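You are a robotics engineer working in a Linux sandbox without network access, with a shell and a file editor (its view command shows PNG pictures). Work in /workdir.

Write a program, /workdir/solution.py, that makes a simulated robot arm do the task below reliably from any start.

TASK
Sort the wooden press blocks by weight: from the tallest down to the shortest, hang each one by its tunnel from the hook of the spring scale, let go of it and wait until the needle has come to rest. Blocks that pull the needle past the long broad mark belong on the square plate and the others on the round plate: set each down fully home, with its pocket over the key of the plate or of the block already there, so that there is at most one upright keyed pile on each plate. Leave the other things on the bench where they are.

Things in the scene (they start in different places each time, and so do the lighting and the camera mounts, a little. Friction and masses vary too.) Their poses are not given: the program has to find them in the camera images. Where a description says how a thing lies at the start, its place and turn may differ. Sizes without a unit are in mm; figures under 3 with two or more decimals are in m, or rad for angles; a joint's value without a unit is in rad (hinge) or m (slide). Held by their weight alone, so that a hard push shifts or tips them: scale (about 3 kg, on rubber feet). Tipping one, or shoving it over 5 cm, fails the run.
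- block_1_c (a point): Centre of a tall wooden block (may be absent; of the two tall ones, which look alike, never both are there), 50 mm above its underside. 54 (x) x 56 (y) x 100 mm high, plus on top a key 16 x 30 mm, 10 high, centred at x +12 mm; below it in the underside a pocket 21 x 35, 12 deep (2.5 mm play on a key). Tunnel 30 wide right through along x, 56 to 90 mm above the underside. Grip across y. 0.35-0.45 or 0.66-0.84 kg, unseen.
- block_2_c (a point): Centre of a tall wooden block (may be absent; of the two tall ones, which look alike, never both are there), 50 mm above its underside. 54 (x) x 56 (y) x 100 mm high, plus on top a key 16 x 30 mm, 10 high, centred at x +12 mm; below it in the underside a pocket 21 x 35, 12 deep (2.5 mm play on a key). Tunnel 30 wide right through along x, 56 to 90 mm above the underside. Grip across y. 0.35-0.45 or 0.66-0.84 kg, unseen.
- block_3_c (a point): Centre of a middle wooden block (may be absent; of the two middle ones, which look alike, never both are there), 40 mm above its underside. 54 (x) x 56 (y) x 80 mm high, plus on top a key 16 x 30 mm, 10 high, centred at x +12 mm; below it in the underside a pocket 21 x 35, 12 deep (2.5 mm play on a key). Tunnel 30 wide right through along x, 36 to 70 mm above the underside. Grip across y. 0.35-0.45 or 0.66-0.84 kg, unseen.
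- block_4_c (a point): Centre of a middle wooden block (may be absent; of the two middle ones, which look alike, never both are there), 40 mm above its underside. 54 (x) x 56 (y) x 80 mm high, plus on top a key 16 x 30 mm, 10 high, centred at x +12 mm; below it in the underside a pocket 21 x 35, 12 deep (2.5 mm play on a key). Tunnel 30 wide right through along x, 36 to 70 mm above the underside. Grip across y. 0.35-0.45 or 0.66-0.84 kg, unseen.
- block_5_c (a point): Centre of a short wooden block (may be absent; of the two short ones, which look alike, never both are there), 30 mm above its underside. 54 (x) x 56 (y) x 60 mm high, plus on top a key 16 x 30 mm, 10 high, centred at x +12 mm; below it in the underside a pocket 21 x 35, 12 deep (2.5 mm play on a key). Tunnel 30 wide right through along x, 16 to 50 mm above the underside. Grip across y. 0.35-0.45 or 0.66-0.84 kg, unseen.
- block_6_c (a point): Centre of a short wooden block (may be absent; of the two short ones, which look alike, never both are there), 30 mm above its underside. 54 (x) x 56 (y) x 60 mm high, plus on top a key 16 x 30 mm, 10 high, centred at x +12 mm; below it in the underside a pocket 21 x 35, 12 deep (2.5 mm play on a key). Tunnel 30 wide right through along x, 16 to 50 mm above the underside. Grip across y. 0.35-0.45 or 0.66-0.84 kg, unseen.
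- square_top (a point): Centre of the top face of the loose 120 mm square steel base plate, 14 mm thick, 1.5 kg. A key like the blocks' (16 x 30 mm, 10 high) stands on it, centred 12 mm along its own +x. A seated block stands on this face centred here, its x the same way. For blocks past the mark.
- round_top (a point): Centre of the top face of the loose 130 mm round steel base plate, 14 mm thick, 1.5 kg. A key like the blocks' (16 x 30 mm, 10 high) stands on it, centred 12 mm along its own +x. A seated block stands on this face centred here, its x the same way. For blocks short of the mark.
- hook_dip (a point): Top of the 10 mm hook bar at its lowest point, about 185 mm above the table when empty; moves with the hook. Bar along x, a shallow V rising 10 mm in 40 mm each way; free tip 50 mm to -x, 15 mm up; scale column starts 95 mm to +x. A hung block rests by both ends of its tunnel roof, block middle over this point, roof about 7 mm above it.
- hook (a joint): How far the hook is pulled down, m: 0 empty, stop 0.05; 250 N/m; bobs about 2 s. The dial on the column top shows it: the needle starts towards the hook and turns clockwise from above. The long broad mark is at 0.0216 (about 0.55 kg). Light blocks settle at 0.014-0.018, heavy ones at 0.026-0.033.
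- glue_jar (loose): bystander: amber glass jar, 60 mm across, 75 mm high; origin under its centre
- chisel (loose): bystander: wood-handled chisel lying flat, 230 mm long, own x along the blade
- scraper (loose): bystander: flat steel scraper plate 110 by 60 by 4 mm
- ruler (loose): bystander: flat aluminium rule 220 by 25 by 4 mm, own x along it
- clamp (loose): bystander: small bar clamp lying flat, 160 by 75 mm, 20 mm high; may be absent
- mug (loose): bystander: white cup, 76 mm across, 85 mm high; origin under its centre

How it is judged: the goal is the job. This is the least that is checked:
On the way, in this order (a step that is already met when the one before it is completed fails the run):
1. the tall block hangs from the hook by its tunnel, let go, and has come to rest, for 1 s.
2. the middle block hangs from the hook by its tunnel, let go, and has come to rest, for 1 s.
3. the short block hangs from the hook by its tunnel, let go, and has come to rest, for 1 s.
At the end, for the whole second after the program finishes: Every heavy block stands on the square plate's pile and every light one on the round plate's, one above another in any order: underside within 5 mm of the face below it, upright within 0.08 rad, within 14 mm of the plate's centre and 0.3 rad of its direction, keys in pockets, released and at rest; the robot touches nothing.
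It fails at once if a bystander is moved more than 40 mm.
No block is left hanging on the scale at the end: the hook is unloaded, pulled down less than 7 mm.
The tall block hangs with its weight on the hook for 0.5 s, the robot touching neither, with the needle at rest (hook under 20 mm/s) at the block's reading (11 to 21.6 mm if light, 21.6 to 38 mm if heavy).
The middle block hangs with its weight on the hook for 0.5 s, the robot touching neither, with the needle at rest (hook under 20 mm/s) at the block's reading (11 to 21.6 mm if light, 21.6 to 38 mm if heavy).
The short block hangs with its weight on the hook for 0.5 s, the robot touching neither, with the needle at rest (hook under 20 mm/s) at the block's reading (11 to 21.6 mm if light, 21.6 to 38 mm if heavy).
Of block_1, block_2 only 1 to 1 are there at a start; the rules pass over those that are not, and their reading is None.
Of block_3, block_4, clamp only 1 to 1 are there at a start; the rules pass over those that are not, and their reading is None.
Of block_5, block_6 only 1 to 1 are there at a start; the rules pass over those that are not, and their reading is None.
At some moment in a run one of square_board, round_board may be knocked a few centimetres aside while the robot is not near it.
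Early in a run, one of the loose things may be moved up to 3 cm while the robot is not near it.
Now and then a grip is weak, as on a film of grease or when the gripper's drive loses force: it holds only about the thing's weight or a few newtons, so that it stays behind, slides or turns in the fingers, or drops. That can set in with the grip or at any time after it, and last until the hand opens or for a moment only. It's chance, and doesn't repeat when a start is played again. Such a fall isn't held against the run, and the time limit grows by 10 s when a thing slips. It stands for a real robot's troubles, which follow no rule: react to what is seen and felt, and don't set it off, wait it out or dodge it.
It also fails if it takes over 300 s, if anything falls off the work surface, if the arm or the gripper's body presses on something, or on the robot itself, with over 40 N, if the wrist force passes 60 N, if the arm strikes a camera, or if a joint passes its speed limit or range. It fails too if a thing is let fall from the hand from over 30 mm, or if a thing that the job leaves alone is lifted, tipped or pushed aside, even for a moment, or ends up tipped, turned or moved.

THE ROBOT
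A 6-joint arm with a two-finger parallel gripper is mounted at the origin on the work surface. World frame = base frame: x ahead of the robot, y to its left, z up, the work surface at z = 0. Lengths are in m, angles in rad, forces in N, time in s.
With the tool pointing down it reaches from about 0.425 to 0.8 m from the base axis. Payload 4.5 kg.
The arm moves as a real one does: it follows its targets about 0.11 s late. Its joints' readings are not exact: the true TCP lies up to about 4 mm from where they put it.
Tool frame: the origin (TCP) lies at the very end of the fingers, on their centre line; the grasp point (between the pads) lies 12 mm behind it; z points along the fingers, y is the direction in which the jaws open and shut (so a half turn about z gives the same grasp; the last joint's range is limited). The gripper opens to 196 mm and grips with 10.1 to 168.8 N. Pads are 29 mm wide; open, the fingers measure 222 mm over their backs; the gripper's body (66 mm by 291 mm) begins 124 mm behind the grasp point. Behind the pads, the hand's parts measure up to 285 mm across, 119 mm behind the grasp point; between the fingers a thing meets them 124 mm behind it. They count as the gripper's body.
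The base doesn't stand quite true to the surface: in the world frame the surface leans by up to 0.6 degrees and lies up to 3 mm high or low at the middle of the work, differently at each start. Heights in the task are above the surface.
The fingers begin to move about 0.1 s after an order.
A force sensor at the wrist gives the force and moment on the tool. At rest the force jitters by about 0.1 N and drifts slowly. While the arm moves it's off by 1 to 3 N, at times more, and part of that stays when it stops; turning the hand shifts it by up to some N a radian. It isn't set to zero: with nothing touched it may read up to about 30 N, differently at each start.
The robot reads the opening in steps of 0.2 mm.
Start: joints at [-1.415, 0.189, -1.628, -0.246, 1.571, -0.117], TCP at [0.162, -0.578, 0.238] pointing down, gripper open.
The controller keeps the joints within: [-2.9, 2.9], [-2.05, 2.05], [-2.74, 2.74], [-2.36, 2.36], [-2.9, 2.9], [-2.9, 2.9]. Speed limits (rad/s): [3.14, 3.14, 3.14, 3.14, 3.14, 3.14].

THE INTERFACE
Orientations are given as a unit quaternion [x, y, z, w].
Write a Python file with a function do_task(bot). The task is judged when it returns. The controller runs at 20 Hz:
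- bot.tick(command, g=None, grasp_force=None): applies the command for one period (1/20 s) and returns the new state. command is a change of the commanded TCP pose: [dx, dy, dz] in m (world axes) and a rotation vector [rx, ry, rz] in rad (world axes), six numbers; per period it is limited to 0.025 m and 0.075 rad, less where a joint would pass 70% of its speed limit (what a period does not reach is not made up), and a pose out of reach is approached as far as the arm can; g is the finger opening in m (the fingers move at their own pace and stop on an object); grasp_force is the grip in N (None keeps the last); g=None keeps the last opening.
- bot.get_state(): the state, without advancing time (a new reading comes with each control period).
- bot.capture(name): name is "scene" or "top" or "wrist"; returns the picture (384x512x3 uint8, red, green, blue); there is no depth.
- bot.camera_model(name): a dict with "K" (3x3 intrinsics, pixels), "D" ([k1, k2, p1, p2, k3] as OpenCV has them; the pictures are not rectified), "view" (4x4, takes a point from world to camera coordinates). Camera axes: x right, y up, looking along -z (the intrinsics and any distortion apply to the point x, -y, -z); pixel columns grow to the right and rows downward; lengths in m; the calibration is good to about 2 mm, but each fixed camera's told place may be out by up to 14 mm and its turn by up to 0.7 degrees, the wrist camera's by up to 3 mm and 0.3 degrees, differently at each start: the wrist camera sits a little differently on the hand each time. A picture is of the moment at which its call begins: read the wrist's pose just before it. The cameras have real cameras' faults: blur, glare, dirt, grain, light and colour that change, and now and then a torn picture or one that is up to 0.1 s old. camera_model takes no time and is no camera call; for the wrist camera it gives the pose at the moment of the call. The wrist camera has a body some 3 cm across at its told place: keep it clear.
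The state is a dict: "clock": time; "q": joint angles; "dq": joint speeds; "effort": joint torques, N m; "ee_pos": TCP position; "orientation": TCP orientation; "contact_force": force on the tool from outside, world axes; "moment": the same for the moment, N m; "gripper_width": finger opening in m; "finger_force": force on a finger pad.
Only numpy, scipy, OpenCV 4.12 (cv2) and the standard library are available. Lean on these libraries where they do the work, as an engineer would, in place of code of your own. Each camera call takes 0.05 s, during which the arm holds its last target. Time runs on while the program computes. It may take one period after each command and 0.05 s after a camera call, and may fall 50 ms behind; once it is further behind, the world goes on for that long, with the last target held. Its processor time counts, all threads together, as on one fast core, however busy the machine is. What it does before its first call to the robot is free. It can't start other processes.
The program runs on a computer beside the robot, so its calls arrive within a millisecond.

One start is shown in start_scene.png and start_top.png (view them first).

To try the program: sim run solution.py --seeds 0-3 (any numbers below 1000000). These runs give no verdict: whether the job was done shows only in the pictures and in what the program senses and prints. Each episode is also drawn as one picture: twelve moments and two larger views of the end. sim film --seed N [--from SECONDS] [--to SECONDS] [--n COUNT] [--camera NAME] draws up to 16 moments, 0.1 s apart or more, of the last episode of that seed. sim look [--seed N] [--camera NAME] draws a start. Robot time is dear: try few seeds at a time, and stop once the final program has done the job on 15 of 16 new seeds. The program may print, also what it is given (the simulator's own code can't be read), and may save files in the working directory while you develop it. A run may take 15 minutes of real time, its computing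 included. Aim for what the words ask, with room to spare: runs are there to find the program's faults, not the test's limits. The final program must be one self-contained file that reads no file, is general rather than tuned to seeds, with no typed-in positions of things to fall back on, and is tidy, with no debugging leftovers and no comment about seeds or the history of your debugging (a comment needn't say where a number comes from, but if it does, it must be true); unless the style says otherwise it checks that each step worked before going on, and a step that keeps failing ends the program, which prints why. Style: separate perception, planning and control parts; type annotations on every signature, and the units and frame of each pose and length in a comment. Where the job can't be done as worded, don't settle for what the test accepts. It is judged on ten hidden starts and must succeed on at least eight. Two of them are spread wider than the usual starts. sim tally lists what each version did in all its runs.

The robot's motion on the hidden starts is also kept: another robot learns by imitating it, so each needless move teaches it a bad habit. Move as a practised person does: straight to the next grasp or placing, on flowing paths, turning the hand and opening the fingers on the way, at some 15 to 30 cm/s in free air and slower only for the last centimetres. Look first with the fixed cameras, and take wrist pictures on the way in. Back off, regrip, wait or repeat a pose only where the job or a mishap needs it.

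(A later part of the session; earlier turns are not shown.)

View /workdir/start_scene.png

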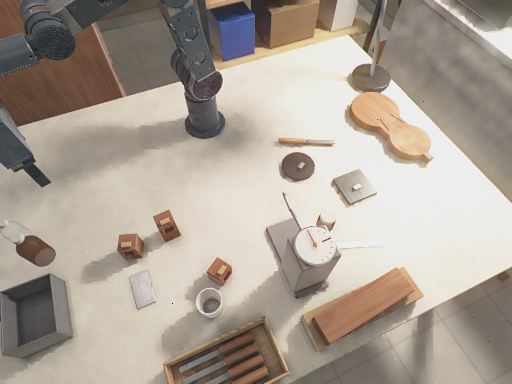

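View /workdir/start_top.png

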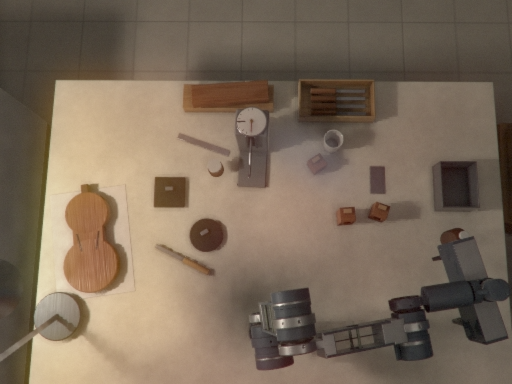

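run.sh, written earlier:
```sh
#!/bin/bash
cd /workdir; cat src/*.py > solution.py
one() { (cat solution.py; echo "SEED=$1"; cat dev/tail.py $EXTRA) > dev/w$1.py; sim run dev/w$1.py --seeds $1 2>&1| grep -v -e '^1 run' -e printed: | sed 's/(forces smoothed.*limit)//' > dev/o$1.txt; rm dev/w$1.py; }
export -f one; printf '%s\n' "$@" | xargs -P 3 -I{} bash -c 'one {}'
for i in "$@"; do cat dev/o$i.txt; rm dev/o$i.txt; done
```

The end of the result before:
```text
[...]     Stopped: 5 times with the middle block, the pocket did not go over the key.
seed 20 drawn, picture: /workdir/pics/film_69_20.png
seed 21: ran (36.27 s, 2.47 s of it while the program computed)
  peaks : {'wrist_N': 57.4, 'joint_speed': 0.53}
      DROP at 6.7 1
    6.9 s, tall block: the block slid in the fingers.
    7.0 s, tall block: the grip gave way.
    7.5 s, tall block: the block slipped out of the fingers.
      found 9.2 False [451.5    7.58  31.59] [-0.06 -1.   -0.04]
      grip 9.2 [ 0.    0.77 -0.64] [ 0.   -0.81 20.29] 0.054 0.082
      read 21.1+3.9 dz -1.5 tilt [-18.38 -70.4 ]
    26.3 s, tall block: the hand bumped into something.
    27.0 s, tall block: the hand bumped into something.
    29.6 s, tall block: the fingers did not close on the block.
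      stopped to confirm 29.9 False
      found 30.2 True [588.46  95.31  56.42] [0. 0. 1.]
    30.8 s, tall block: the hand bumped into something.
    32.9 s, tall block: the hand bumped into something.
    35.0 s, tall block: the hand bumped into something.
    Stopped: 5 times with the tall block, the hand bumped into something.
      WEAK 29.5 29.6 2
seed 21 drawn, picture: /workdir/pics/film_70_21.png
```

```bash
cd /workdir; python3 dev/tk.py 15 32.2 33.2; python3 dev/ev.py 15 29.5 34 | grep tall; cp pics/a.png pics/b.png; python3 dev/ev.py 10 5 7.5 | grep scale;  python3 dev/ev.py 9 9.5 12 ; python3 dev/ev.py 9 33 39 | grep -v ' H '
```

View /workdir/pics/film_67_15.png

```text
32.23  384.1   71.9  253.7 v103 F   0.0  -1.8   2.1 w137.9 f0
32.28  381.5   75.2  251.0 v100 F   0.1  -2.6   1.8 w137.9 f0
32.38  376.1   81.6  245.5 v100 F  -0.5  -2.1   0.3 w137.9 f0
32.43  374.3   84.4  243.5 v 79 F  -1.1  -3.1   0.2 w137.9 f0
32.48  371.7   87.8  240.8 v100 F  -0.3  -2.1   1.5 w137.9 f0
32.53  368.9   91.1  238.0 v104 F  -0.1  -0.7   2.3 w137.9 f0
32.58  366.3   94.4  235.3 v100 F  -1.1  -1.2   2.5 w137.9 f0
32.68  361.0  100.8  229.8 v 99 F  -2.6  -2.6  -0.9 w137.9 f0
32.73  359.1  103.6  227.7 v 79 F  -0.4  -1.8   1.0 w137.9 f0
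32.78  356.6  107.0  225.1 v100 F  -0.6   0.1   1.4 w137.9 f0
32.83  353.9  110.2  221.9 v105 F  -2.1  -0.2   2.8 w137.9 f0
32.88  351.8  113.2  218.0 v106 F  -1.2   1.8   4.8 w137.9 f0
32.98  349.3  116.6  205.7 v131 F   0.3  -0.7   6.6 w138.1 f2
33.03  349.7  117.5  197.2 v170 F   0.3   0.7  11.1 w137.9 f3
33.08  349.8  118.2  185.8 v228 F  -0.7   0.5  10.3 w137.9 f4
33.13  351.8  117.7  175.8 v205 F -26.6   8.9  92.9 w137.8 f44
31.38 tall     v  2 MISS =>   402.2   105.3   22.7 y-1.929 0 16ms
31.68 tall     v 92 MISS =>   402.2   105.3   22.7 y-1.929 0 20ms
31.98 tall     v100 MISS =>   402.2   105.3   22.7 y-1.929 0 20ms
32.28 tall     v100 MISS =>   402.2   105.3   22.7 y-1.929 0 22ms
32.58 tall     v100 MISS =>   402.2   105.3   22.7 y-1.929 0 24ms
32.88 tall     v106 MISS =>   402.2   105.3   22.7 y-1.929 0 23ms
 5.84 scale    v177 MISS =>   521.1   -99.1   -1.5 y-0.127 0 37ms
 6.14 scale    v252   521.2   -92.8   -2.0 y-0.121 t   -2  -10 s0.48 sd 0.8 1.8 1.0 =>   521.2   -92.8   -2.0 y-0.121 0 44ms
 6.44 scale    v243 MISS =>   521.2   -92.8   -2.0 y-0.121 0 4ms
 6.59 scale    v114   521.9  -100.4   -2.0 y-0.130 t    1   14 s0.50 sd 0.7 0.9 1.1 =>   521.9  -100.4   -2.0 y-0.130 0 8ms
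 7.14 scale    v  3   521.4   -95.7   -3.0 y-0.142 t    3  -11 s0.66 sd 0.6 0.6 1.0 =>   521.2   -95.6   -2.8 y-0.133 1 8ms
 7.29 scale    v  2   521.6  -100.5   -2.7 y-0.137 t    1   15 s0.65 sd 0.6 0.6 1.1 =>   521.7  -100.5   -2.4 y-0.135 1 30ms
 9.53 dial     v 86   603.0    67.6    1.5 y 0.108 t   -0   -0 s0.97 sd 0.9 0.7 0.8 =>   603.0    67.6    1.5 y 0.108 0 8ms
 9.68 dial     v 48   602.9    67.6    1.8 y 0.108 t    0   -0 s0.96 sd 0.7 0.7 0.7 =>   602.9    67.6    1.7 y 0.108 1 6ms
 9.83 dial     v 51   603.0    67.6    2.1 y 0.108 t    0   -0 s0.96 sd 0.7 0.7 0.8 =>   602.9    67.6    1.8 y 0.108 1 8ms
 9.98 dial     v 55   602.9    67.6    2.1 y 0.108 t    0   -0 s0.95 sd 0.7 0.7 0.8 =>   602.9    67.6    1.9 y 0.108 1 7ms
10.73 tall     v  2   460.2    49.5   74.8 y 0.105 t   -4   29 s0.59 sd 0.8 0.7 1.4 =>   460.2    49.5   74.8 y 0.105 0 29ms
10.88 tall     v  1   458.5    48.9   73.9 y 0.100 t   11   33 s0.58 sd 0.8 0.7 1.4 =>   459.4    49.2   74.3 y 0.102 1 8ms
11.03 tall     v  0   458.9    49.0   73.4 y 0.101 t    6   32 s0.58 sd 0.8 0.7 1.5 =>   459.3    49.2   74.0 y 0.102 1 7ms
11.18 tall     v  0   458.3    47.7   74.7 y 0.105 t   13   47 s0.62 sd 0.8 0.7 1.4 =>   459.0    48.7   74.2 y 0.102 1 8ms
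11.33 tall     v  0   458.3    47.9   73.8 y 0.102 t   12   44 s0.62 sd 0.8 0.7 1.4 =>   458.8    48.5   74.1 y 0.102 1 8ms
11.48 tall     v  1   458.5    48.3   74.4 y 0.105 t   12   40 s0.61 sd 0.8 0.7 1.4 =>   458.8    48.5   74.1 y 0.103 1 7ms
11.63 tall     v  0   458.3    48.1   74.2 y 0.105 t   13   41 s0.62 sd 0.8 0.7 1.4 =>   458.7    48.4   74.1 y 0.103 1 8ms
11.78 tall     v  0   458.7    48.3   73.8 y 0.104 t    8   39 s0.60 sd 0.8 0.7 1.4 =>   458.7    48.4   74.1 y 0.103 1 11ms
11.93 tall     v  1   458.3    47.9   73.9 y 0.102 t   12   43 s0.62 sd 0.8 0.7 1.4 =>   458.4    48.2   74.0 y 0.103 1 12ms
33.08 square   v  7 MISS =>   416.7   249.3   -4.3 y 0.558 1 21ms
33.08 scale    v  7   463.3    50.0    0.8 y 0.102 t  -10    1 s0.54 sd 0.7 1.0 0.8 =>   463.8    50.9    0.6 y 0.095 1 8ms
33.38 square   v  8 MISS =>   416.7   249.3   -4.3 y 0.558 1 12ms
33.38 round    v  8   419.6   439.0   -3.4 y 0.000 t    1    0 s0.73 sd 1.1 0.8 2.8 =>   419.5   439.6   -0.3 y-0.024 1 4ms
33.67 square   v  9 MISS =>   416.7   249.3   -4.3 y 0.558 1 4ms
33.67 round    v  9 MISS =>   419.5   439.6   -0.3 y-0.024 1 4ms
33.83 square   v  7 MISS =>   416.7   249.3   -4.3 y 0.558 1 4ms
33.98 square   v 36 MISS =>   416.7   249.3   -4.3 y 0.558 1 4ms
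34.12 square   v 94 MISS =>   416.7   249.3   -4.3 y 0.558 1 4ms
34.27 square   v101 MISS =>   416.7   249.3   -4.3 y 0.558 1 4ms
36.27 square   v 18 MISS =>   416.7   249.3   -4.3 y 0.558 0 4ms
36.42 square   v 57 MISS =>   416.7   249.3   -4.3 y 0.558 0 4ms
36.58 square   v 97 MISS =>   416.7   249.3   -4.3 y 0.558 0 4ms
36.73 square   v105 MISS =>   416.7   249.3   -4.3 y 0.558 0 4ms
36.88 square   v107 MISS =>   416.7   249.3   -4.3 y 0.558 0 4ms
37.02 square   v104 MISS =>   416.7   249.3   -4.3 y 0.558 0 4ms
37.48 square   v  3 MISS =>   416.7   249.3   -4.3 y 0.558 0 8ms
37.52 square   v  3 MISS =>   416.7   249.3   -4.3 y 0.558 0 4ms
37.58 square   v  3 MISS =>   416.7   249.3   -4.3 y 0.558 0 4ms
37.62 square   v  3 MISS =>   416.7   249.3   -4.3 y 0.558 0 4ms
37.92 square   v  3 MISS =>   416.7   249.3   -4.3 y 0.558 0 4ms
37.92 round    v  3 MISS =>   419.5   439.6   -0.3 y-0.024 0 4ms
38.23 square   v237 MISS =>   416.7   249.3   -4.3 y 0.558 0 8ms
38.38 square   v 74 MISS =>   416.7   249.3   -4.3 y 0.558 0 4ms
38.52 square   v 77 MISS =>   416.7   249.3   -4.3 y 0.558 0 4ms
38.67 square   v102 MISS =>   416.7   249.3   -4.3 y 0.558 0 4ms
```

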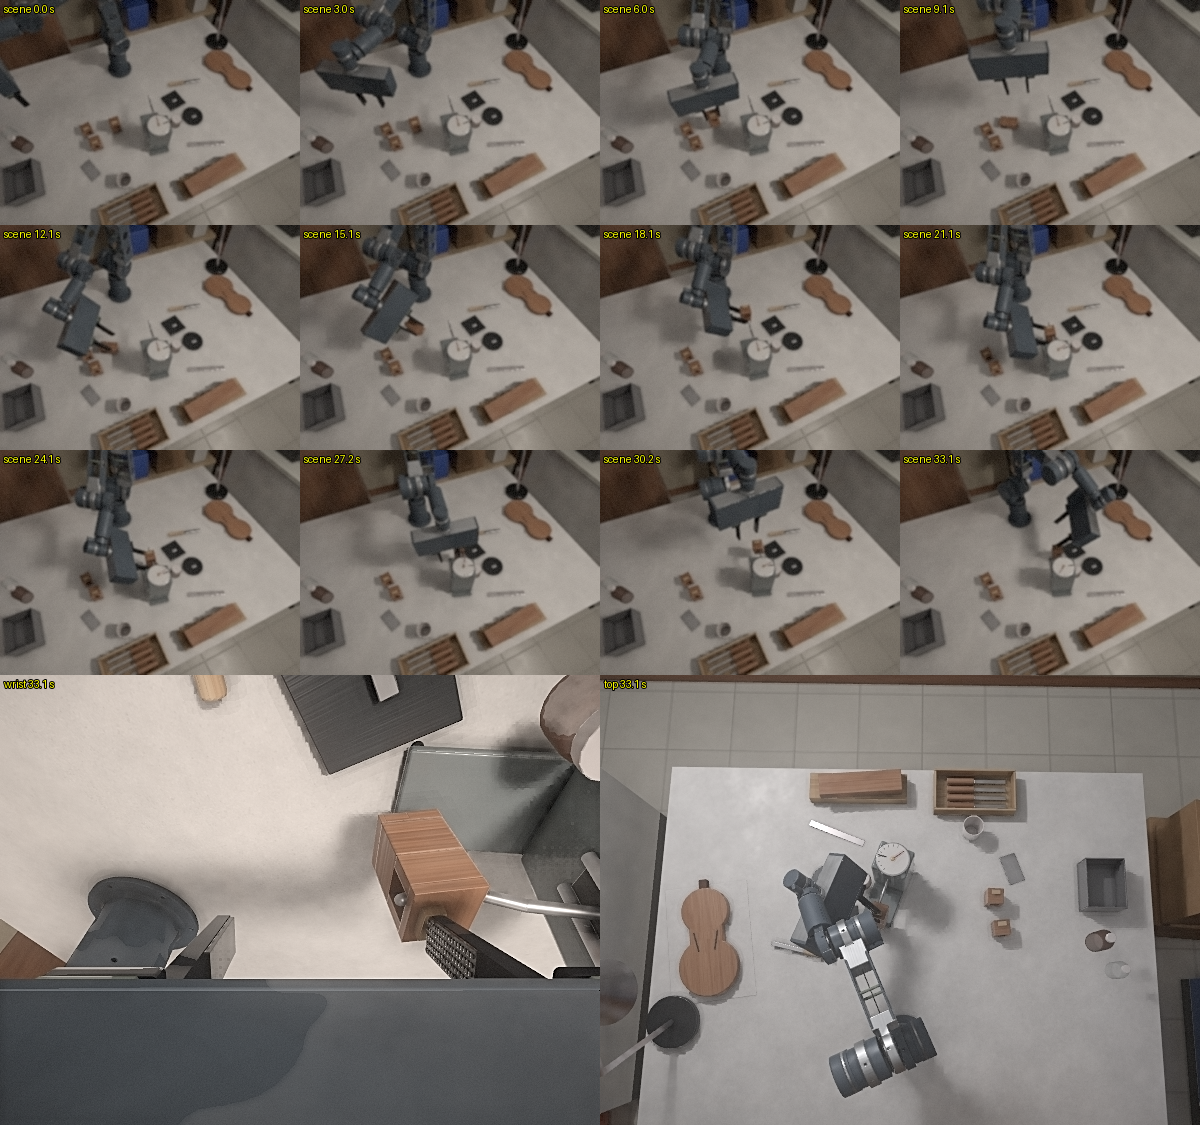

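```bash
cd /workdir; PYTHONPATH=dev python3 - <<'E'
from ed import sub
sub('src/b_match.py','STEADY = np.array([0.05, 0.05, 0.001, 0.008, 0.008','STEADY = np.array([0.05, 0.05, 0.001, 0.002, 0.002')
sub('src/d_world.py','(SEEN if self.shape is SCALE else 0.5)','(SEEN if self.shape is SCALE else 0.47)','3 * [0.0005], 3 * [0.004]] ** 2)','3 * [0.0005], 3 * [0.004]] ** 2) * (9 if self.shape is SCALE else 1)  # its edges are round')
sub('src/g_task.py',('    def take(self','    def parking_routes'),'''    def serves(self, grip: Grip) -> bool:
        """Whether a grip is of a kind for the next step: camera on the key's side, and across y at the hook."""
        at_hook = self.hanging or self.pull is None
        return bool(grip.hand[0, 0] > (0.5 if at_hook else -0.5))

    def take(self, target: Target) -> None:
        """Get the block into the hand with a grip that serves at a target, regripping on the bench if need be."""
        for _ in range(TRIES):
            if self.held is None:
                self.pick_up(target)
            if self.held and self.direct and self.fits(target(self.grip.hand)):
                return
            if self.held:
                self.park()
        raise Failure("no grip on the block leaves the hand room where it has to go")

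''',('        grip = choose_grip(clear_grips','            choices = '),'''        grips = (option for option in clear_grips(self.block.shape, source, obstacles) if self.serves(option[1]))
        grip = choose_grip(grips, target, obstacles) if self.block.pose[2, 2] > 0.9 else None
        self.direct = grip is not None
        if grip is None:
            grips = [option for option in clear_grips(self.block.shape, source, obstacles)
                     if not self.hanging or self.serves(option[1])]
''','one with which to move the block into the open','one with which to stand the block in the open',
'''        self.held: Thing''','''        self.direct = True  # whether that grip is meant for hook or pile, and not just to move the block aside
        self.held: Thing''',
'scale.reset(dial.pose @ np.linalg.inv(centre), STEADY)','error = dial.pose - squared(scale.pose) @ centre\n                scale.reset(nudged(squared(scale.pose), error[:3, 3] * (1, 1, 0)), STEADY)',
('            sag = (unloaded','        raise Lost("the block was not seen hanging'),'''            sag = (unloaded - self.block.pose)[2, 3]
            if match and (pull is None or abs(pull - sag) > 0.01) and waited > SWING_TIME:
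                pull = sag  # the needle is hidden; the block's height shows the same travel
            if pull is not None and (match or waited > SWING_TIME):
                samples = np.vstack([samples, [waited, pull, *(match or self.block).pose[:2, 3]]])
            recent = samples[samples[:, 0] > waited - REST_TIME, 1:]
            if waited >= REST_TIME and at_rest(recent, max(0.0006, 0.0002 * waited)):
                pull = float(np.median(recent[:, 0]))
                if pull < 0.009:
                    break
                if self.block.sightings:
                    bench.scale.reset(nudged(bench.scale.pose, 0.7 * np.clip(pull - sag, -0.007, 0.007) * Z), STEADY)
                else:
                    self.block.pose = nudged(self.block.pose, (sag - pull) * Z)
                return pull
''','REST_TIME =','SWING_TIME = 3.0  # s after which either the needle or the block will do, if the other cannot be made out\nREST_TIME =','- start) < 12:','- start) < 10:',
'''        raise Mishap("the pocket did not go over the key")''','''        self.arm.follow(lambda: path()[1::-1])
        self.park()
        raise Mishap("the pocket did not go over the key")''',
('        pulls = [read_needle','        below = bench'),'''        if find_dial(self.eyes.fixed("scene"), bench.scale.pose).score < SEEN:
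            self.look_around(bench.scale)
        pull = float(np.median([read_needle(self.eyes.fixed("scene"), bench.scale.pose) or 0.0 for _ in range(5)]))
        self.hanging = pull > 0.007
        if self.hanging:
            in_dip = self.to_hook(pull)[-1].pose
            along = np.clip(self.along_hook(block.pose), -0.035, 0.01)
            roof = (block.shape.height - ROOF_DEPTH) * Z
            slope = np.clip(-along / BLOCK_HALF[0], -1, 1) * HOOK_SLOPE
            block.reset(in_dip @ make_pose(roof + along * X, slope * Y) @ make_pose(-roof), HANGING)
            self.confirm(block)
            return
''','''    def let_go''','''    def along_hook(self, pose: Pose) -> float:
        """How far (m) past the hook's dip the top of the block is, at a pose (world frame)."""
        return float(transform(np.linalg.inv(self.bench.scale.pose) @ pose, self.block.shape.height * Z)[0])

    def let_go''','(np.linalg.inv(self.bench.scale.pose) @ pose)[0, 3] >','self.along_hook(pose) >',
'''            if self.hanging:
                self.reach_round_hanging()
            else:''','''            if self.hanging and abs(self.along_hook(self.block.pose)) < 0.008:
                self.reach_round_hanging()
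            else:''')
sub('src/a_geometry.py','ROOF_OVER_DIP =',"HOOK_SLOPE = 0.245  # rad, of both arms of the bar's V\nROOF_OVER_DIP =")
sub('src/d_world.py','def resting_poses','''def at_rest(samples: Array, tolerance: float) -> bool:
    """Whether a run of measurements (m, one row each) stays within a tolerance (m), bar one bad picture."""
    if len(samples) < 5:
        return False
    strays = (np.abs(samples - np.median(samples, 0)) > tolerance).any(1)
    return bool(strays.sum() <= 1 and not strays[0])


def resting_poses''')
E
rm data/r_*; EXTRA=dev/x_drop.py dev/run.sh 9 15 20 21 23 24
```

```text
seed 9: ran (77.41 s, 4.11 s of it while the program computed)
  peaks : {'wrist_N': 14.28, 'joint_speed': 0.45}
      stopped to confirm 8.0 True
      read 10.8+1.4 dz -0.9 tilt [-0.49  8.1 ]
      DROP at 15.4 2
    15.6 s, tall block: the grip gave way.
    16.0 s, tall block: the block slipped out of the fingers.
      found 20.1 False [354.6  318.65  26.86] [ 0.04 -1.   -0.01]
      grip 20.1 [ 0.    0.64 -0.77] [ 0.   -2.29 65.81] 0.054 0.082
      touch 29.9 True [ 0.79  1.42 -3.87] F [-1.2  -1.01  6.31]
      parked 26.0 [ 0.54  0.34 -0.  ]
      touch 38.5 True [ 0.85  0.61 -1.38] F [-4.25 -1.01 14.97]
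    The tall block pulls the hook down 28.0 mm; seated on the square plate.
      read 48.2+1.6 dz -1.4 tilt [-1.33 30.73]
      touch 56.0 True [0.38 0.34 1.38] F [ 0.59 -3.55 10.11]
    The middle block pulls the hook down 13.4 mm; seated on the round plate.
      stopped to confirm 64.5 True
      read 67.2+1.4 dz 0.4 tilt [ 2.21 39.55]
      touch 74.8 True [ 0.27  0.38 -1.83] F [-3.73 -4.27 14.82]
    The short block pulls the hook down 15.7 mm; seated on the round plate.
seed 9 drawn, picture: /workdir/pics/film_73_9.png
seed 15: ran (59.58 s, 1.32 s of it while the program computed)
  peaks : {'wrist_N': 10.0, 'joint_speed': 0.32}
      DROP at 6.0 1
    5.5 s, tall block: the block slid in the fingers.
      touch 5.7 True [1.9  0.28 0.77] F [0.82 0.1  4.67]
      read 12.7+1.4 dz -1.3 tilt [9.82 3.44]
      touch 19.9 True [1.02 0.18 0.04] F [-1.97 -1.5  11.25]
    The tall block pulls the hook down 15.1 mm; seated on the round plate.
      stopped to confirm 27.6 True
      read 30.4+1.9 dz -1.9 tilt [ 8.68 -2.77]
    33.1 s, middle block: the grip gave way.
      touch 40.2 True [ 0.45 -0.25 -3.12] F [-2.27 -1.79 11.  ]
    The middle block pulls the hook down 27.7 mm; seated on the square plate.
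      read 49.8+1.7 dz -0.8 tilt [ -0.11 -33.85]
      touch 57.0 True [ 0.89  0.09 -0.18] F [-0.61 -0.56  8.17]
    The short block pulls the hook down 14.0 mm; seated on the round plate.
      WEAK 33.1 33.5 8
seed 15 drawn, picture: /workdir/pics/film_72_15.png
seed 20: ran (61.78 s, 2.33 s of it while the program computed)
  peaks : {'wrist_N': 11.98, 'joint_speed': 0.49}
      read 9.5+1.7 dz -0.9 tilt [ 3.28 22.51]
      touch 16.7 True [0.64 0.12 0.28] F [-4.1   0.49 12.77]
    The tall block pulls the hook down 27.4 mm; seated on the square plate.
      read 26.0+1.4 dz -0.7 tilt [ 2.87 18.79]
      DROP at 30.7 4
    30.9 s, middle block: the grip gave way.
    31.3 s, middle block: the block slipped out of the fingers.
      found 33.3 False [390.26 222.71  -2.34] [ 0.01 -0.01  1.  ]
      touch 40.8 True [1.05 0.69 0.22] F [-3.   -1.09 12.11]
    The middle block pulls the hook down 14.3 mm; seated on the round plate.
      read 51.4+1.4 dz -0.2 tilt [-3.85 16.41]
      touch 59.2 True [0.79 0.62 0.14] F [-1.52 -0.67  9.3 ]
    The short block pulls the hook down 13.9 mm; seated on the round plate.
seed 20 drawn, picture: /workdir/pics/film_71_20.png
seed 21: ran (43.54 s, 3.74 s of it while the program computed)
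  peaks : {'wrist_N': 12.55, 'joint_speed': 0.5}
      DROP at 6.8 1
    7.0 s, tall block: the block slid in the fingers.
    7.1 s, tall block: the grip gave way.
    7.5 s, tall block: the block slipped out of the fingers.
      found 9.3 False [466.69 -85.71  31.29] [ 0.    1.   -0.01]
      grip 9.3 [-1.  0.  0.] [-12.   0.  55.] 0.11 0.138
      touch 17.4 True [ 1.19 -0.96  2.11] F [-4.41  1.85 17.43]
      parked 14.2 [ 0.53 -0.1   0.03]
      grip 18.2 [0. 1. 0.] [ 0.  2. 50.] 0.054 0.082
      touch 24.9 True [0.33 0.04 1.29] F [-2.81 -1.3   9.71]
      parked 22.6 [0.41 0.04 0.03]
      grip 25.7 [0.77 0.64 0.  ] [ 9.19  7.71 55.  ] 0.11 0.124
      grip 28.2 [0. 1. 0.] [ 0.  2. 50.] 0.054 0.082
      touch 35.2 True [ 1.41 -0.92 -1.71] F [-2.25  1.23 11.92]
      parked 32.9 [ 0.51 -0.11  0.03]
      grip 36.0 [0. 1. 0.] [ 0.  2. 50.] 0.054 0.082
      touch 41.4 True [ 0.77  0.22 -1.8 ] F [-4.    1.32 19.18]
      parked 39.0 [0.41 0.04 0.03]
    Stopped: no grip on the block leaves the hand room where it has to go.
seed 21 drawn, picture: /workdir/pics/film_74_21.png
seed 23: ran (59.14 s, 1.64 s of it while the program computed)
  peaks : {'wrist_N': 14.65, 'joint_speed': 0.31}
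      read 9.8+1.4 dz 0.1 tilt [1.66 5.91]
      DROP at 14.9 2
    15.1 s, tall block: the grip gave way.
    15.2 s, tall block: the block slid in the fingers.
    15.5 s, tall block: the block slipped out of the fingers.
      found 15.8 False [500.74 176.98  19.41] [ 0.   -0.01  1.  ]
      touch 21.4 True [ 1.3  -0.05  1.35] F [-2.34 -1.29 13.34]
    The tall block pulls the hook down 12.9 mm; seated on the round plate.
      read 31.6+1.7 dz 1.5 tilt [-2.91 31.58]
      touch 39.6 True [ 0.28  0.56 -1.78] F [-4.49 -1.42 14.82]
    The middle block pulls the hook down 29.4 mm; seated on the square plate.
      stopped to confirm 47.6 True
      read 50.2+1.4 dz 0.2 tilt [-6.25 32.02]
      touch 56.6 True [ 0.71 -0.01 -2.27] F [-0.51  0.76  9.09]
    The short block pulls the hook down 16.3 mm; seated on the round plate.
seed 23 drawn, picture: /workdir/pics/film_75_23.png
seed 24: ran (59.51 s, 7.86 s of it while the program computed)
  peaks : {'wrist_N': 12.45, 'joint_speed': 0.53}
      read 10.0+4.4 dz -1.2 tilt [-5.96 -8.4 ]
      touch 19.6 True [0.67 0.02 0.2 ] F [-7.67 -0.79 19.04]
    The tall block pulls the hook down 13.7 mm; seated on the round plate.
      stopped to confirm 26.4 True
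      read 29.3+1.4 dz 1.2 tilt [  4.32 -22.83]
      DROP at 33.4 4
    33.7 s, short block: the grip gave way.
    34.1 s, short block: the block slipped out of the fingers.
      stopped to confirm 34.4 False
      found 36.0 False [486.68 325.24  38.88] [-0.02 -1.    0.07]
      grip 36.0 [ 0.    0.64 -0.77] [ 0.   -2.29 20.81] 0.054 0.082
      stopped to confirm 39.2 False
    39.7 s, short block: the block is not where it was seen.
      found 44.7 False [504.52 304.61  45.15] [ 0.17  0.98 -0.06]
      grip 44.7 [ 0. -1.  0.] [ 0. -2. 30.] 0.054 0.082
      stopped to confirm 47.6 True
    50.0 s, short block: the fingers did not close on the block.
    Stopped: a block got away and is not to be seen.
      WEAK 49.9 50.0 2
seed 24 drawn, picture: /workdir/pics/film_76_24.png
```

```bash
cd /workdir; for a in "9 6.5 8.7" "9 63 65.2" "15 26 28.3" "23 46 48.3" "24 25 27"; do python3 dev/ev.py $a | grep scale; echo; done; python3 dev/ev.py 24 10 12; python3 dev/ev.py 9 6.5 8.7 >/dev/null; cp pics/a.png pics/b.png; python3 dev/ev.py 24 34 40 | grep short
```

View /workdir/pics/b.png

View /workdir/pics/a.png

```text
 6.93 scale    v258 MISS =>   459.9    57.4    2.5 y 0.122 0 64ms
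 7.23 scale    v258 MISS =>   459.9    57.4    2.5 y 0.122 0 60ms
 7.53 scale    v250   455.9    51.1    2.0 y 0.107 t    0   -2 s0.50 sd 1.8 2.2 1.8 =>   455.9    51.1    2.0 y 0.107 0 39ms
 7.73 scale    v248 MISS =>   455.9    51.1    2.0 y 0.107 0 36ms
 7.88 scale    v140 MISS =>   455.9    51.1    2.0 y 0.107 0 39ms
 8.38 scale    v  4   455.4    51.2    1.7 y 0.111 t    0   -1 s0.54 sd 1.6 1.5 1.8 =>   455.6    51.2    1.8 y 0.109 1 12ms
 8.53 scale    v  2   455.7    51.2    1.6 y 0.111 t    0   -1 s0.53 sd 1.6 1.5 1.8 =>   455.6    51.2    1.8 y 0.110 1 12ms

63.12 scale    v259 MISS =>   458.9    51.5   -1.0 y 0.112 0 51ms
63.42 scale    v260 MISS =>   458.9    51.5   -1.0 y 0.112 0 72ms
63.73 scale    v260   455.6    53.4   -2.2 y 0.110 t   -0   -2 s0.45 sd 2.2 1.8 1.7 =>   455.6    53.4   -2.2 y 0.110 0 64ms
64.03 scale    v242   455.7    46.7   -2.1 y 0.089 t    0   -0 s0.43 sd 1.6 2.3 1.8 =>   455.8    50.7   -2.0 y 0.100 1 8ms
64.22 scale    v247 MISS =>   455.8    50.7   -2.0 y 0.100 0 39ms
64.38 scale    v113 MISS =>   455.8    50.7   -2.0 y 0.100 0 12ms
64.88 scale    v  4   454.8    50.8   -2.2 y 0.111 t    0   -1 s0.59 sd 1.6 1.5 1.8 =>   455.3    50.7   -2.1 y 0.104 1 12ms
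65.03 scale    v  2   454.9    50.8   -2.2 y 0.111 t    0   -1 s0.59 sd 1.6 1.5 1.8 =>   455.2    50.7   -2.1 y 0.106 1 12ms

26.42 scale    v258   477.3    25.3   -0.6 y-0.183 t   -1   -0 s0.50 sd 1.8 2.2 1.7 =>   477.3    25.3   -0.6 y-0.183 0 44ms
26.72 scale    v259   477.2    25.1   -0.4 y-0.185 t   -2   -1 s0.44 sd 1.7 2.2 1.6 =>   477.3    25.2   -0.5 y-0.184 1 20ms
27.02 scale    v259   474.7    23.5   -0.3 y-0.190 t    1   -1 s0.47 sd 1.8 2.2 1.7 =>   476.2    24.5   -0.4 y-0.186 1 12ms
27.37 scale    v253 MISS =>   476.2    24.5   -0.4 y-0.186 0 38ms
27.52 scale    v140 MISS =>   476.2    24.5   -0.4 y-0.186 0 14ms
28.02 scale    v  4   475.4    26.2    0.4 y-0.181 t   -1   -2 s0.60 sd 1.5 1.5 1.8 =>   475.7    25.3   -0.1 y-0.185 1 8ms
28.17 scale    v  2   475.1    25.9    0.8 y-0.178 t   -0   -0 s0.56 sd 1.5 1.5 1.8 =>   475.5    25.5    0.1 y-0.183 1 12ms

46.46 scale    v257   557.1     8.0    2.7 y-0.148 t    0    0 s0.45 sd 1.6 2.4 1.8 =>   557.1     8.0    2.7 y-0.148 0 36ms
46.76 scale    v258 MISS =>   557.1     8.0    2.7 y-0.148 0 8ms
47.06 scale    v260 MISS =>   557.1     8.0    2.7 y-0.148 0 32ms
47.31 scale    v254 MISS =>   557.1     8.0    2.7 y-0.148 0 8ms
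47.46 scale    v117 MISS =>   557.1     8.0    2.7 y-0.148 0 8ms
47.96 scale    v  4   554.9    15.2    2.3 y-0.152 t   -0   -0 s0.56 sd 1.6 1.5 1.8 =>   555.6    13.8    2.4 y-0.150 1 8ms
48.11 scale    v  3   551.4    15.6    1.9 y-0.153 t    0   -0 s0.61 sd 1.6 1.5 1.8 =>   553.8    14.6    2.2 y-0.151 1 12ms

25.11 scale    v254   566.8    21.8   -2.6 y 0.027 t   -0    0 s0.48 sd 1.6 2.4 1.8 =>   567.3    23.1   -2.6 y 0.011 1 11ms
25.41 scale    v260 MISS =>   567.3    23.1   -2.6 y 0.011 0 40ms
25.71 scale    v260 MISS =>   567.3    23.1   -2.6 y 0.011 0 12ms
26.01 scale    v262 MISS =>   567.3    23.1   -2.6 y 0.011 0 48ms
26.16 scale    v170   568.3    19.5   -2.5 y 0.014 t   -0   -0 s0.43 sd 1.6 1.9 1.8 =>   568.3    22.7   -2.5 y 0.012 1 8ms
26.31 scale    v 88 MISS =>   568.3    22.7   -2.5 y 0.012 0 44ms
26.81 scale    v  4   567.9    27.0   -2.8 y 0.007 t    0   -4 s0.46 sd 1.5 1.5 1.8 =>   568.2    24.3   -2.6 y 0.010 1 12ms
26.96 scale    v  3   567.9    24.5   -3.0 y 0.008 t   -0    4 s0.50 sd 1.5 1.5 1.8 =>   568.1    24.3   -2.7 y 0.010 1 8ms

10.06 tall     v  2   564.6    27.5   85.1 y 0.013 t  -11  -22 s0.73 sd 0.7 0.6 1.4 =>   564.6    27.5   85.1 y 0.013 0 12ms
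10.21 tall     v  1   563.9    26.1   85.4 y 0.022 t   -6   -8 s0.70 sd 0.7 0.6 1.3 =>   564.3    26.8   85.2 y 0.017 1 8ms
10.36 tall     v  1   564.7    27.1   85.8 y 0.008 t   -4  -15 s0.71 sd 0.7 0.6 1.4 =>   564.4    26.9   85.5 y 0.014 1 8ms
10.51 tall     v  0   564.6    26.4   85.1 y 0.017 t  -14  -11 s0.72 sd 0.7 0.6 1.3 =>   564.5    26.8   85.4 y 0.015 1 8ms
10.66 tall     v  0   563.8    26.0   85.2 y 0.023 t   -6   -7 s0.71 sd 0.7 0.6 1.3 =>   564.3    26.6   85.3 y 0.016 1 9ms
10.81 tall     v  0   564.6    26.9   86.0 y 0.008 t   -3  -13 s0.71 sd 0.7 0.6 1.4 =>   564.4    26.7   85.4 y 0.015 1 8ms
10.96 tall     v  0   563.8    25.9   85.3 y 0.023 t   -6   -7 s0.71 sd 0.7 0.6 1.3 =>   564.3    26.6   85.4 y 0.016 1 12ms
11.11 tall     v  0   564.6    27.1   85.8 y 0.008 t   -3  -15 s0.72 sd 0.7 0.6 1.4 =>   564.3    26.6   85.5 y 0.015 1 8ms
11.26 tall     v  0   563.8    25.9   85.2 y 0.024 t   -6   -7 s0.71 sd 0.7 0.6 1.3 =>   564.2    26.4   85.5 y 0.016 1 12ms
11.41 tall     v  0   563.8    25.9   85.3 y 0.022 t   -6   -7 s0.72 sd 0.7 0.6 1.3 =>   564.2    26.4   85.5 y 0.016 1 12ms
11.56 tall     v  0   563.7    25.9   85.3 y 0.023 t   -6   -6 s0.72 sd 0.7 0.6 1.3 =>   564.1    26.3   85.4 y 0.018 1 12ms
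11.71 tall     v  0   564.7    26.9   85.7 y 0.007 t   -5  -12 s0.73 sd 0.7 0.6 1.4 =>   564.1    26.3   85.5 y 0.017 1 12ms
11.86 tall     v  0   563.8    26.0   85.2 y 0.023 t   -6   -7 s0.71 sd 0.7 0.6 1.3 =>   564.1    26.3   85.5 y 0.017 1 12ms
34.76 short    v  2 MISS =>   453.2   172.5  113.5 y-0.157 0 36ms
34.81 short    v  2 MISS =>   453.2   172.5  113.5 y-0.157 0 32ms
34.86 short    v  2 MISS =>   453.2   172.5  113.5 y-0.157 0 28ms
34.91 short    v  2 MISS =>   453.2   172.5  113.5 y-0.157 0 28ms
37.48 short    v  3   473.2   341.8   35.3 y-2.058 t  878 -468 s0.50 sd 0.7 1.2 4.6 =>   473.2   341.8   35.3 y-2.058 0 24ms
37.77 short    v160   474.8   342.8   33.5 y-2.059 t  882 -469 s0.52 sd 0.9 1.4 4.4 =>   474.0   342.3   33.0 y-2.059 1 11ms
38.08 short    v173 MISS =>   474.0   342.3   33.0 y-2.059 0 8ms
38.38 short    v165 MISS =>   474.0   342.3   33.0 y-2.059 0 24ms
38.67 short    v163 MISS =>   474.0   342.3   33.0 y-2.059 0 24ms
38.98 short    v159 MISS =>   474.0   342.3   33.0 y-2.059 0 35ms
39.12 short    v114 MISS =>   474.0   342.3   33.0 y-2.059 0 32ms
39.67 short    v  2 MISS =>   474.0   342.3   33.0 y-2.059 0 36ms
39.73 short    v  2 MISS =>   474.0   342.3   33.0 y-2.059 0 28ms
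39.77 short    v  2 MISS =>   474.0   342.3   33.0 y-2.059 0 32ms
39.83 short    v  2 MISS =>   474.0   342.3   33.0 y-2.059 0 28ms
```

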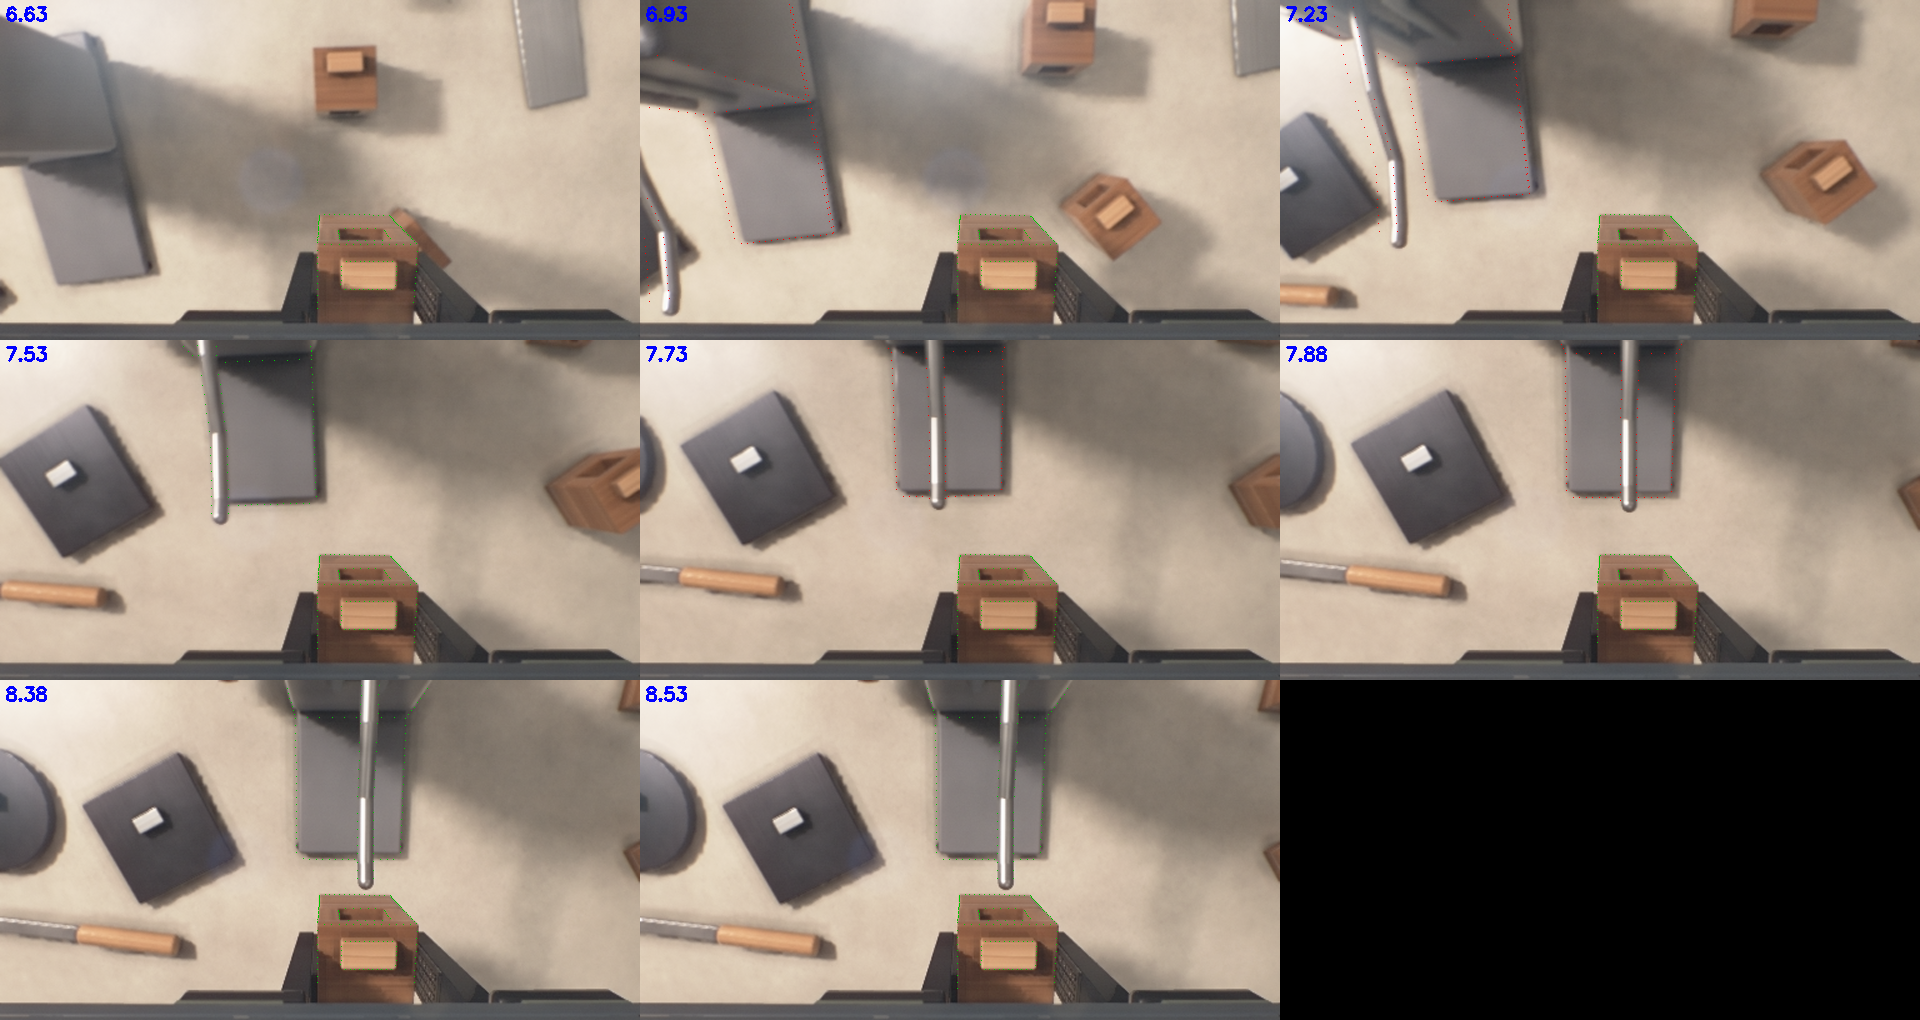

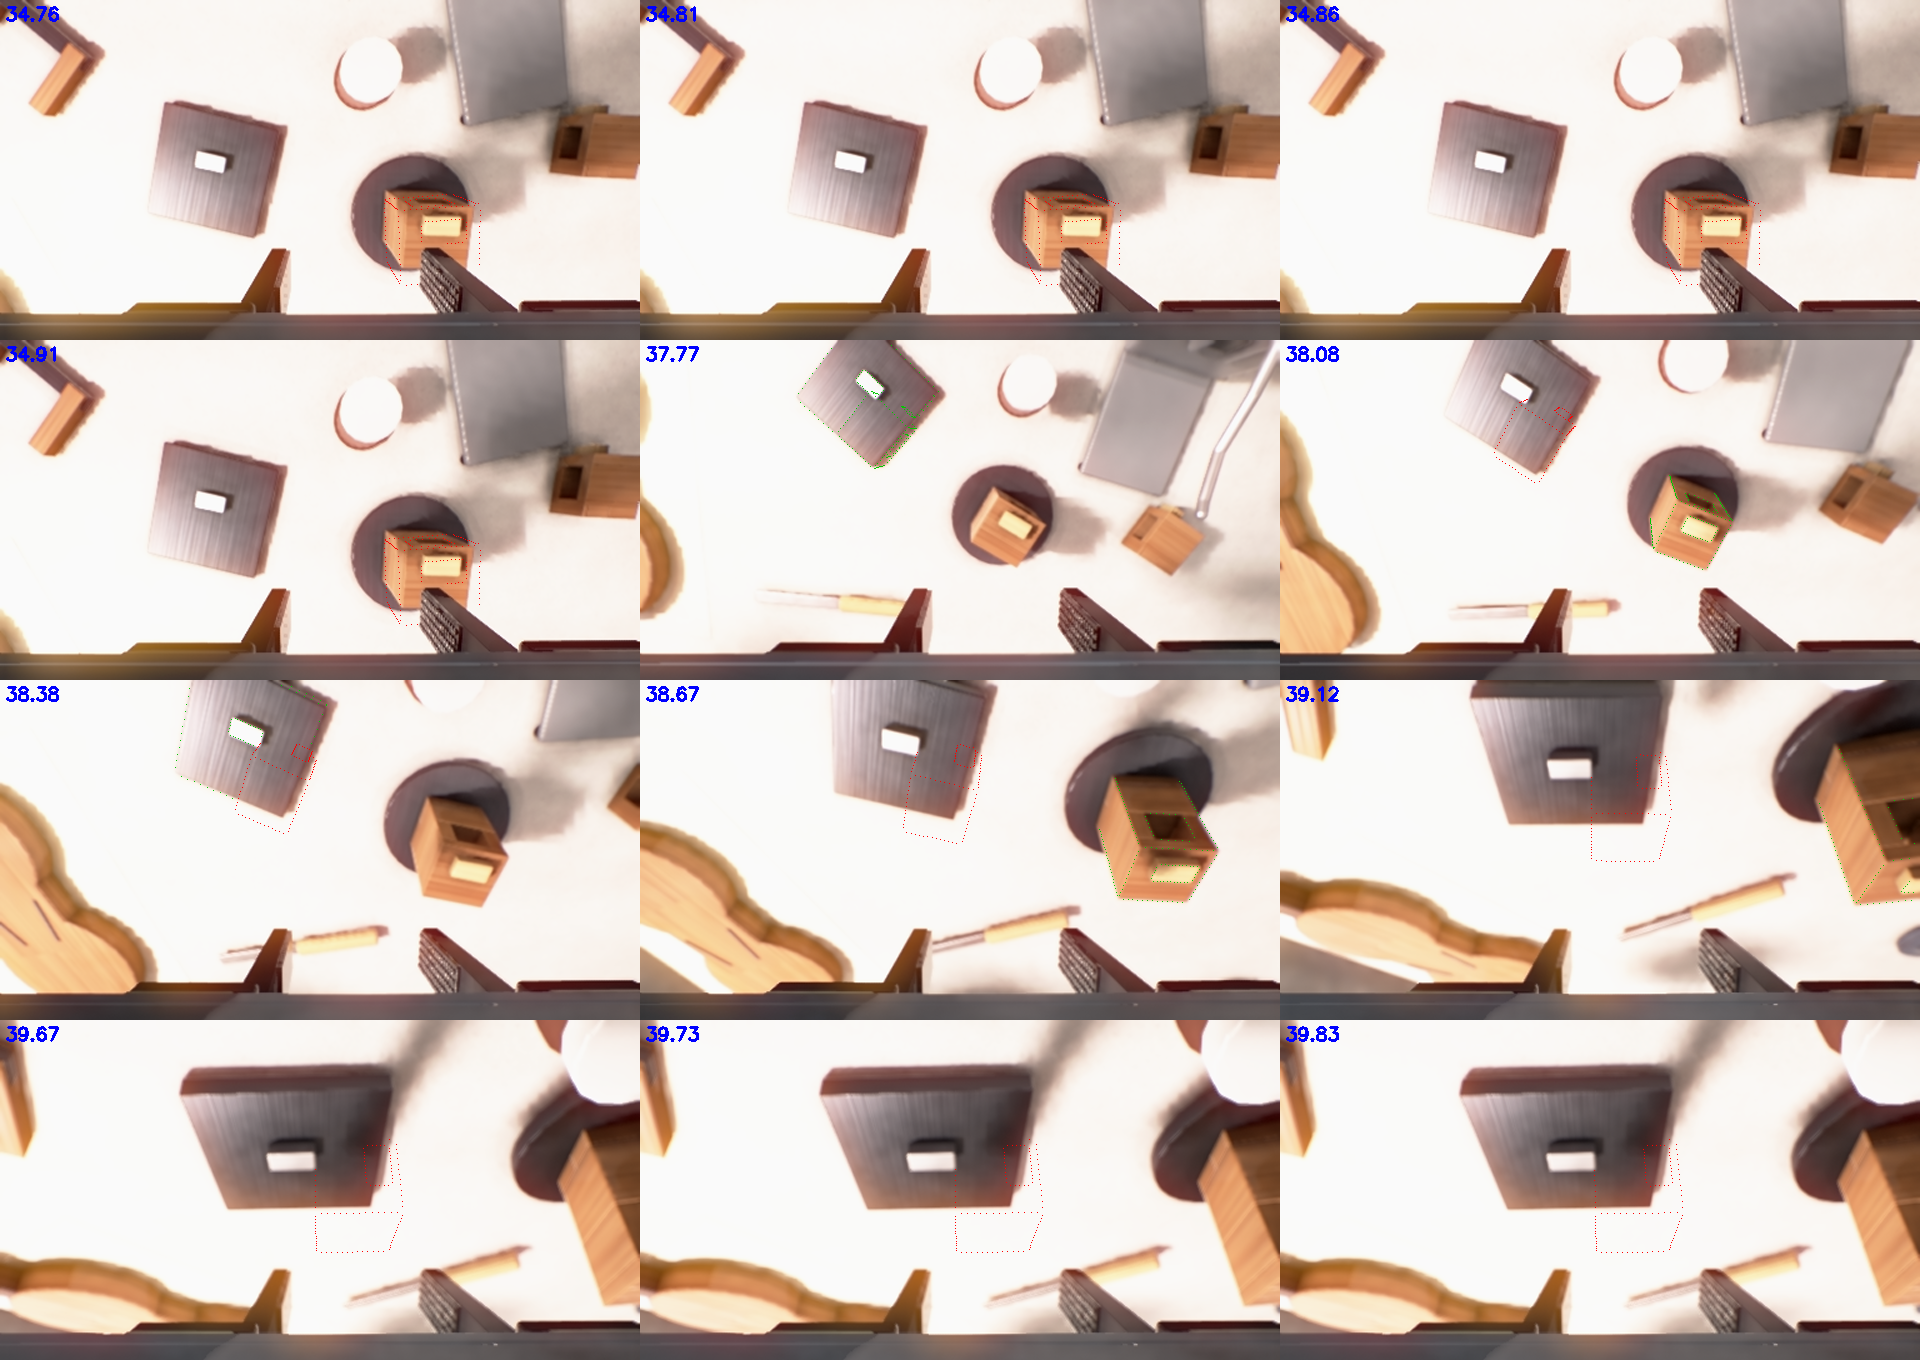

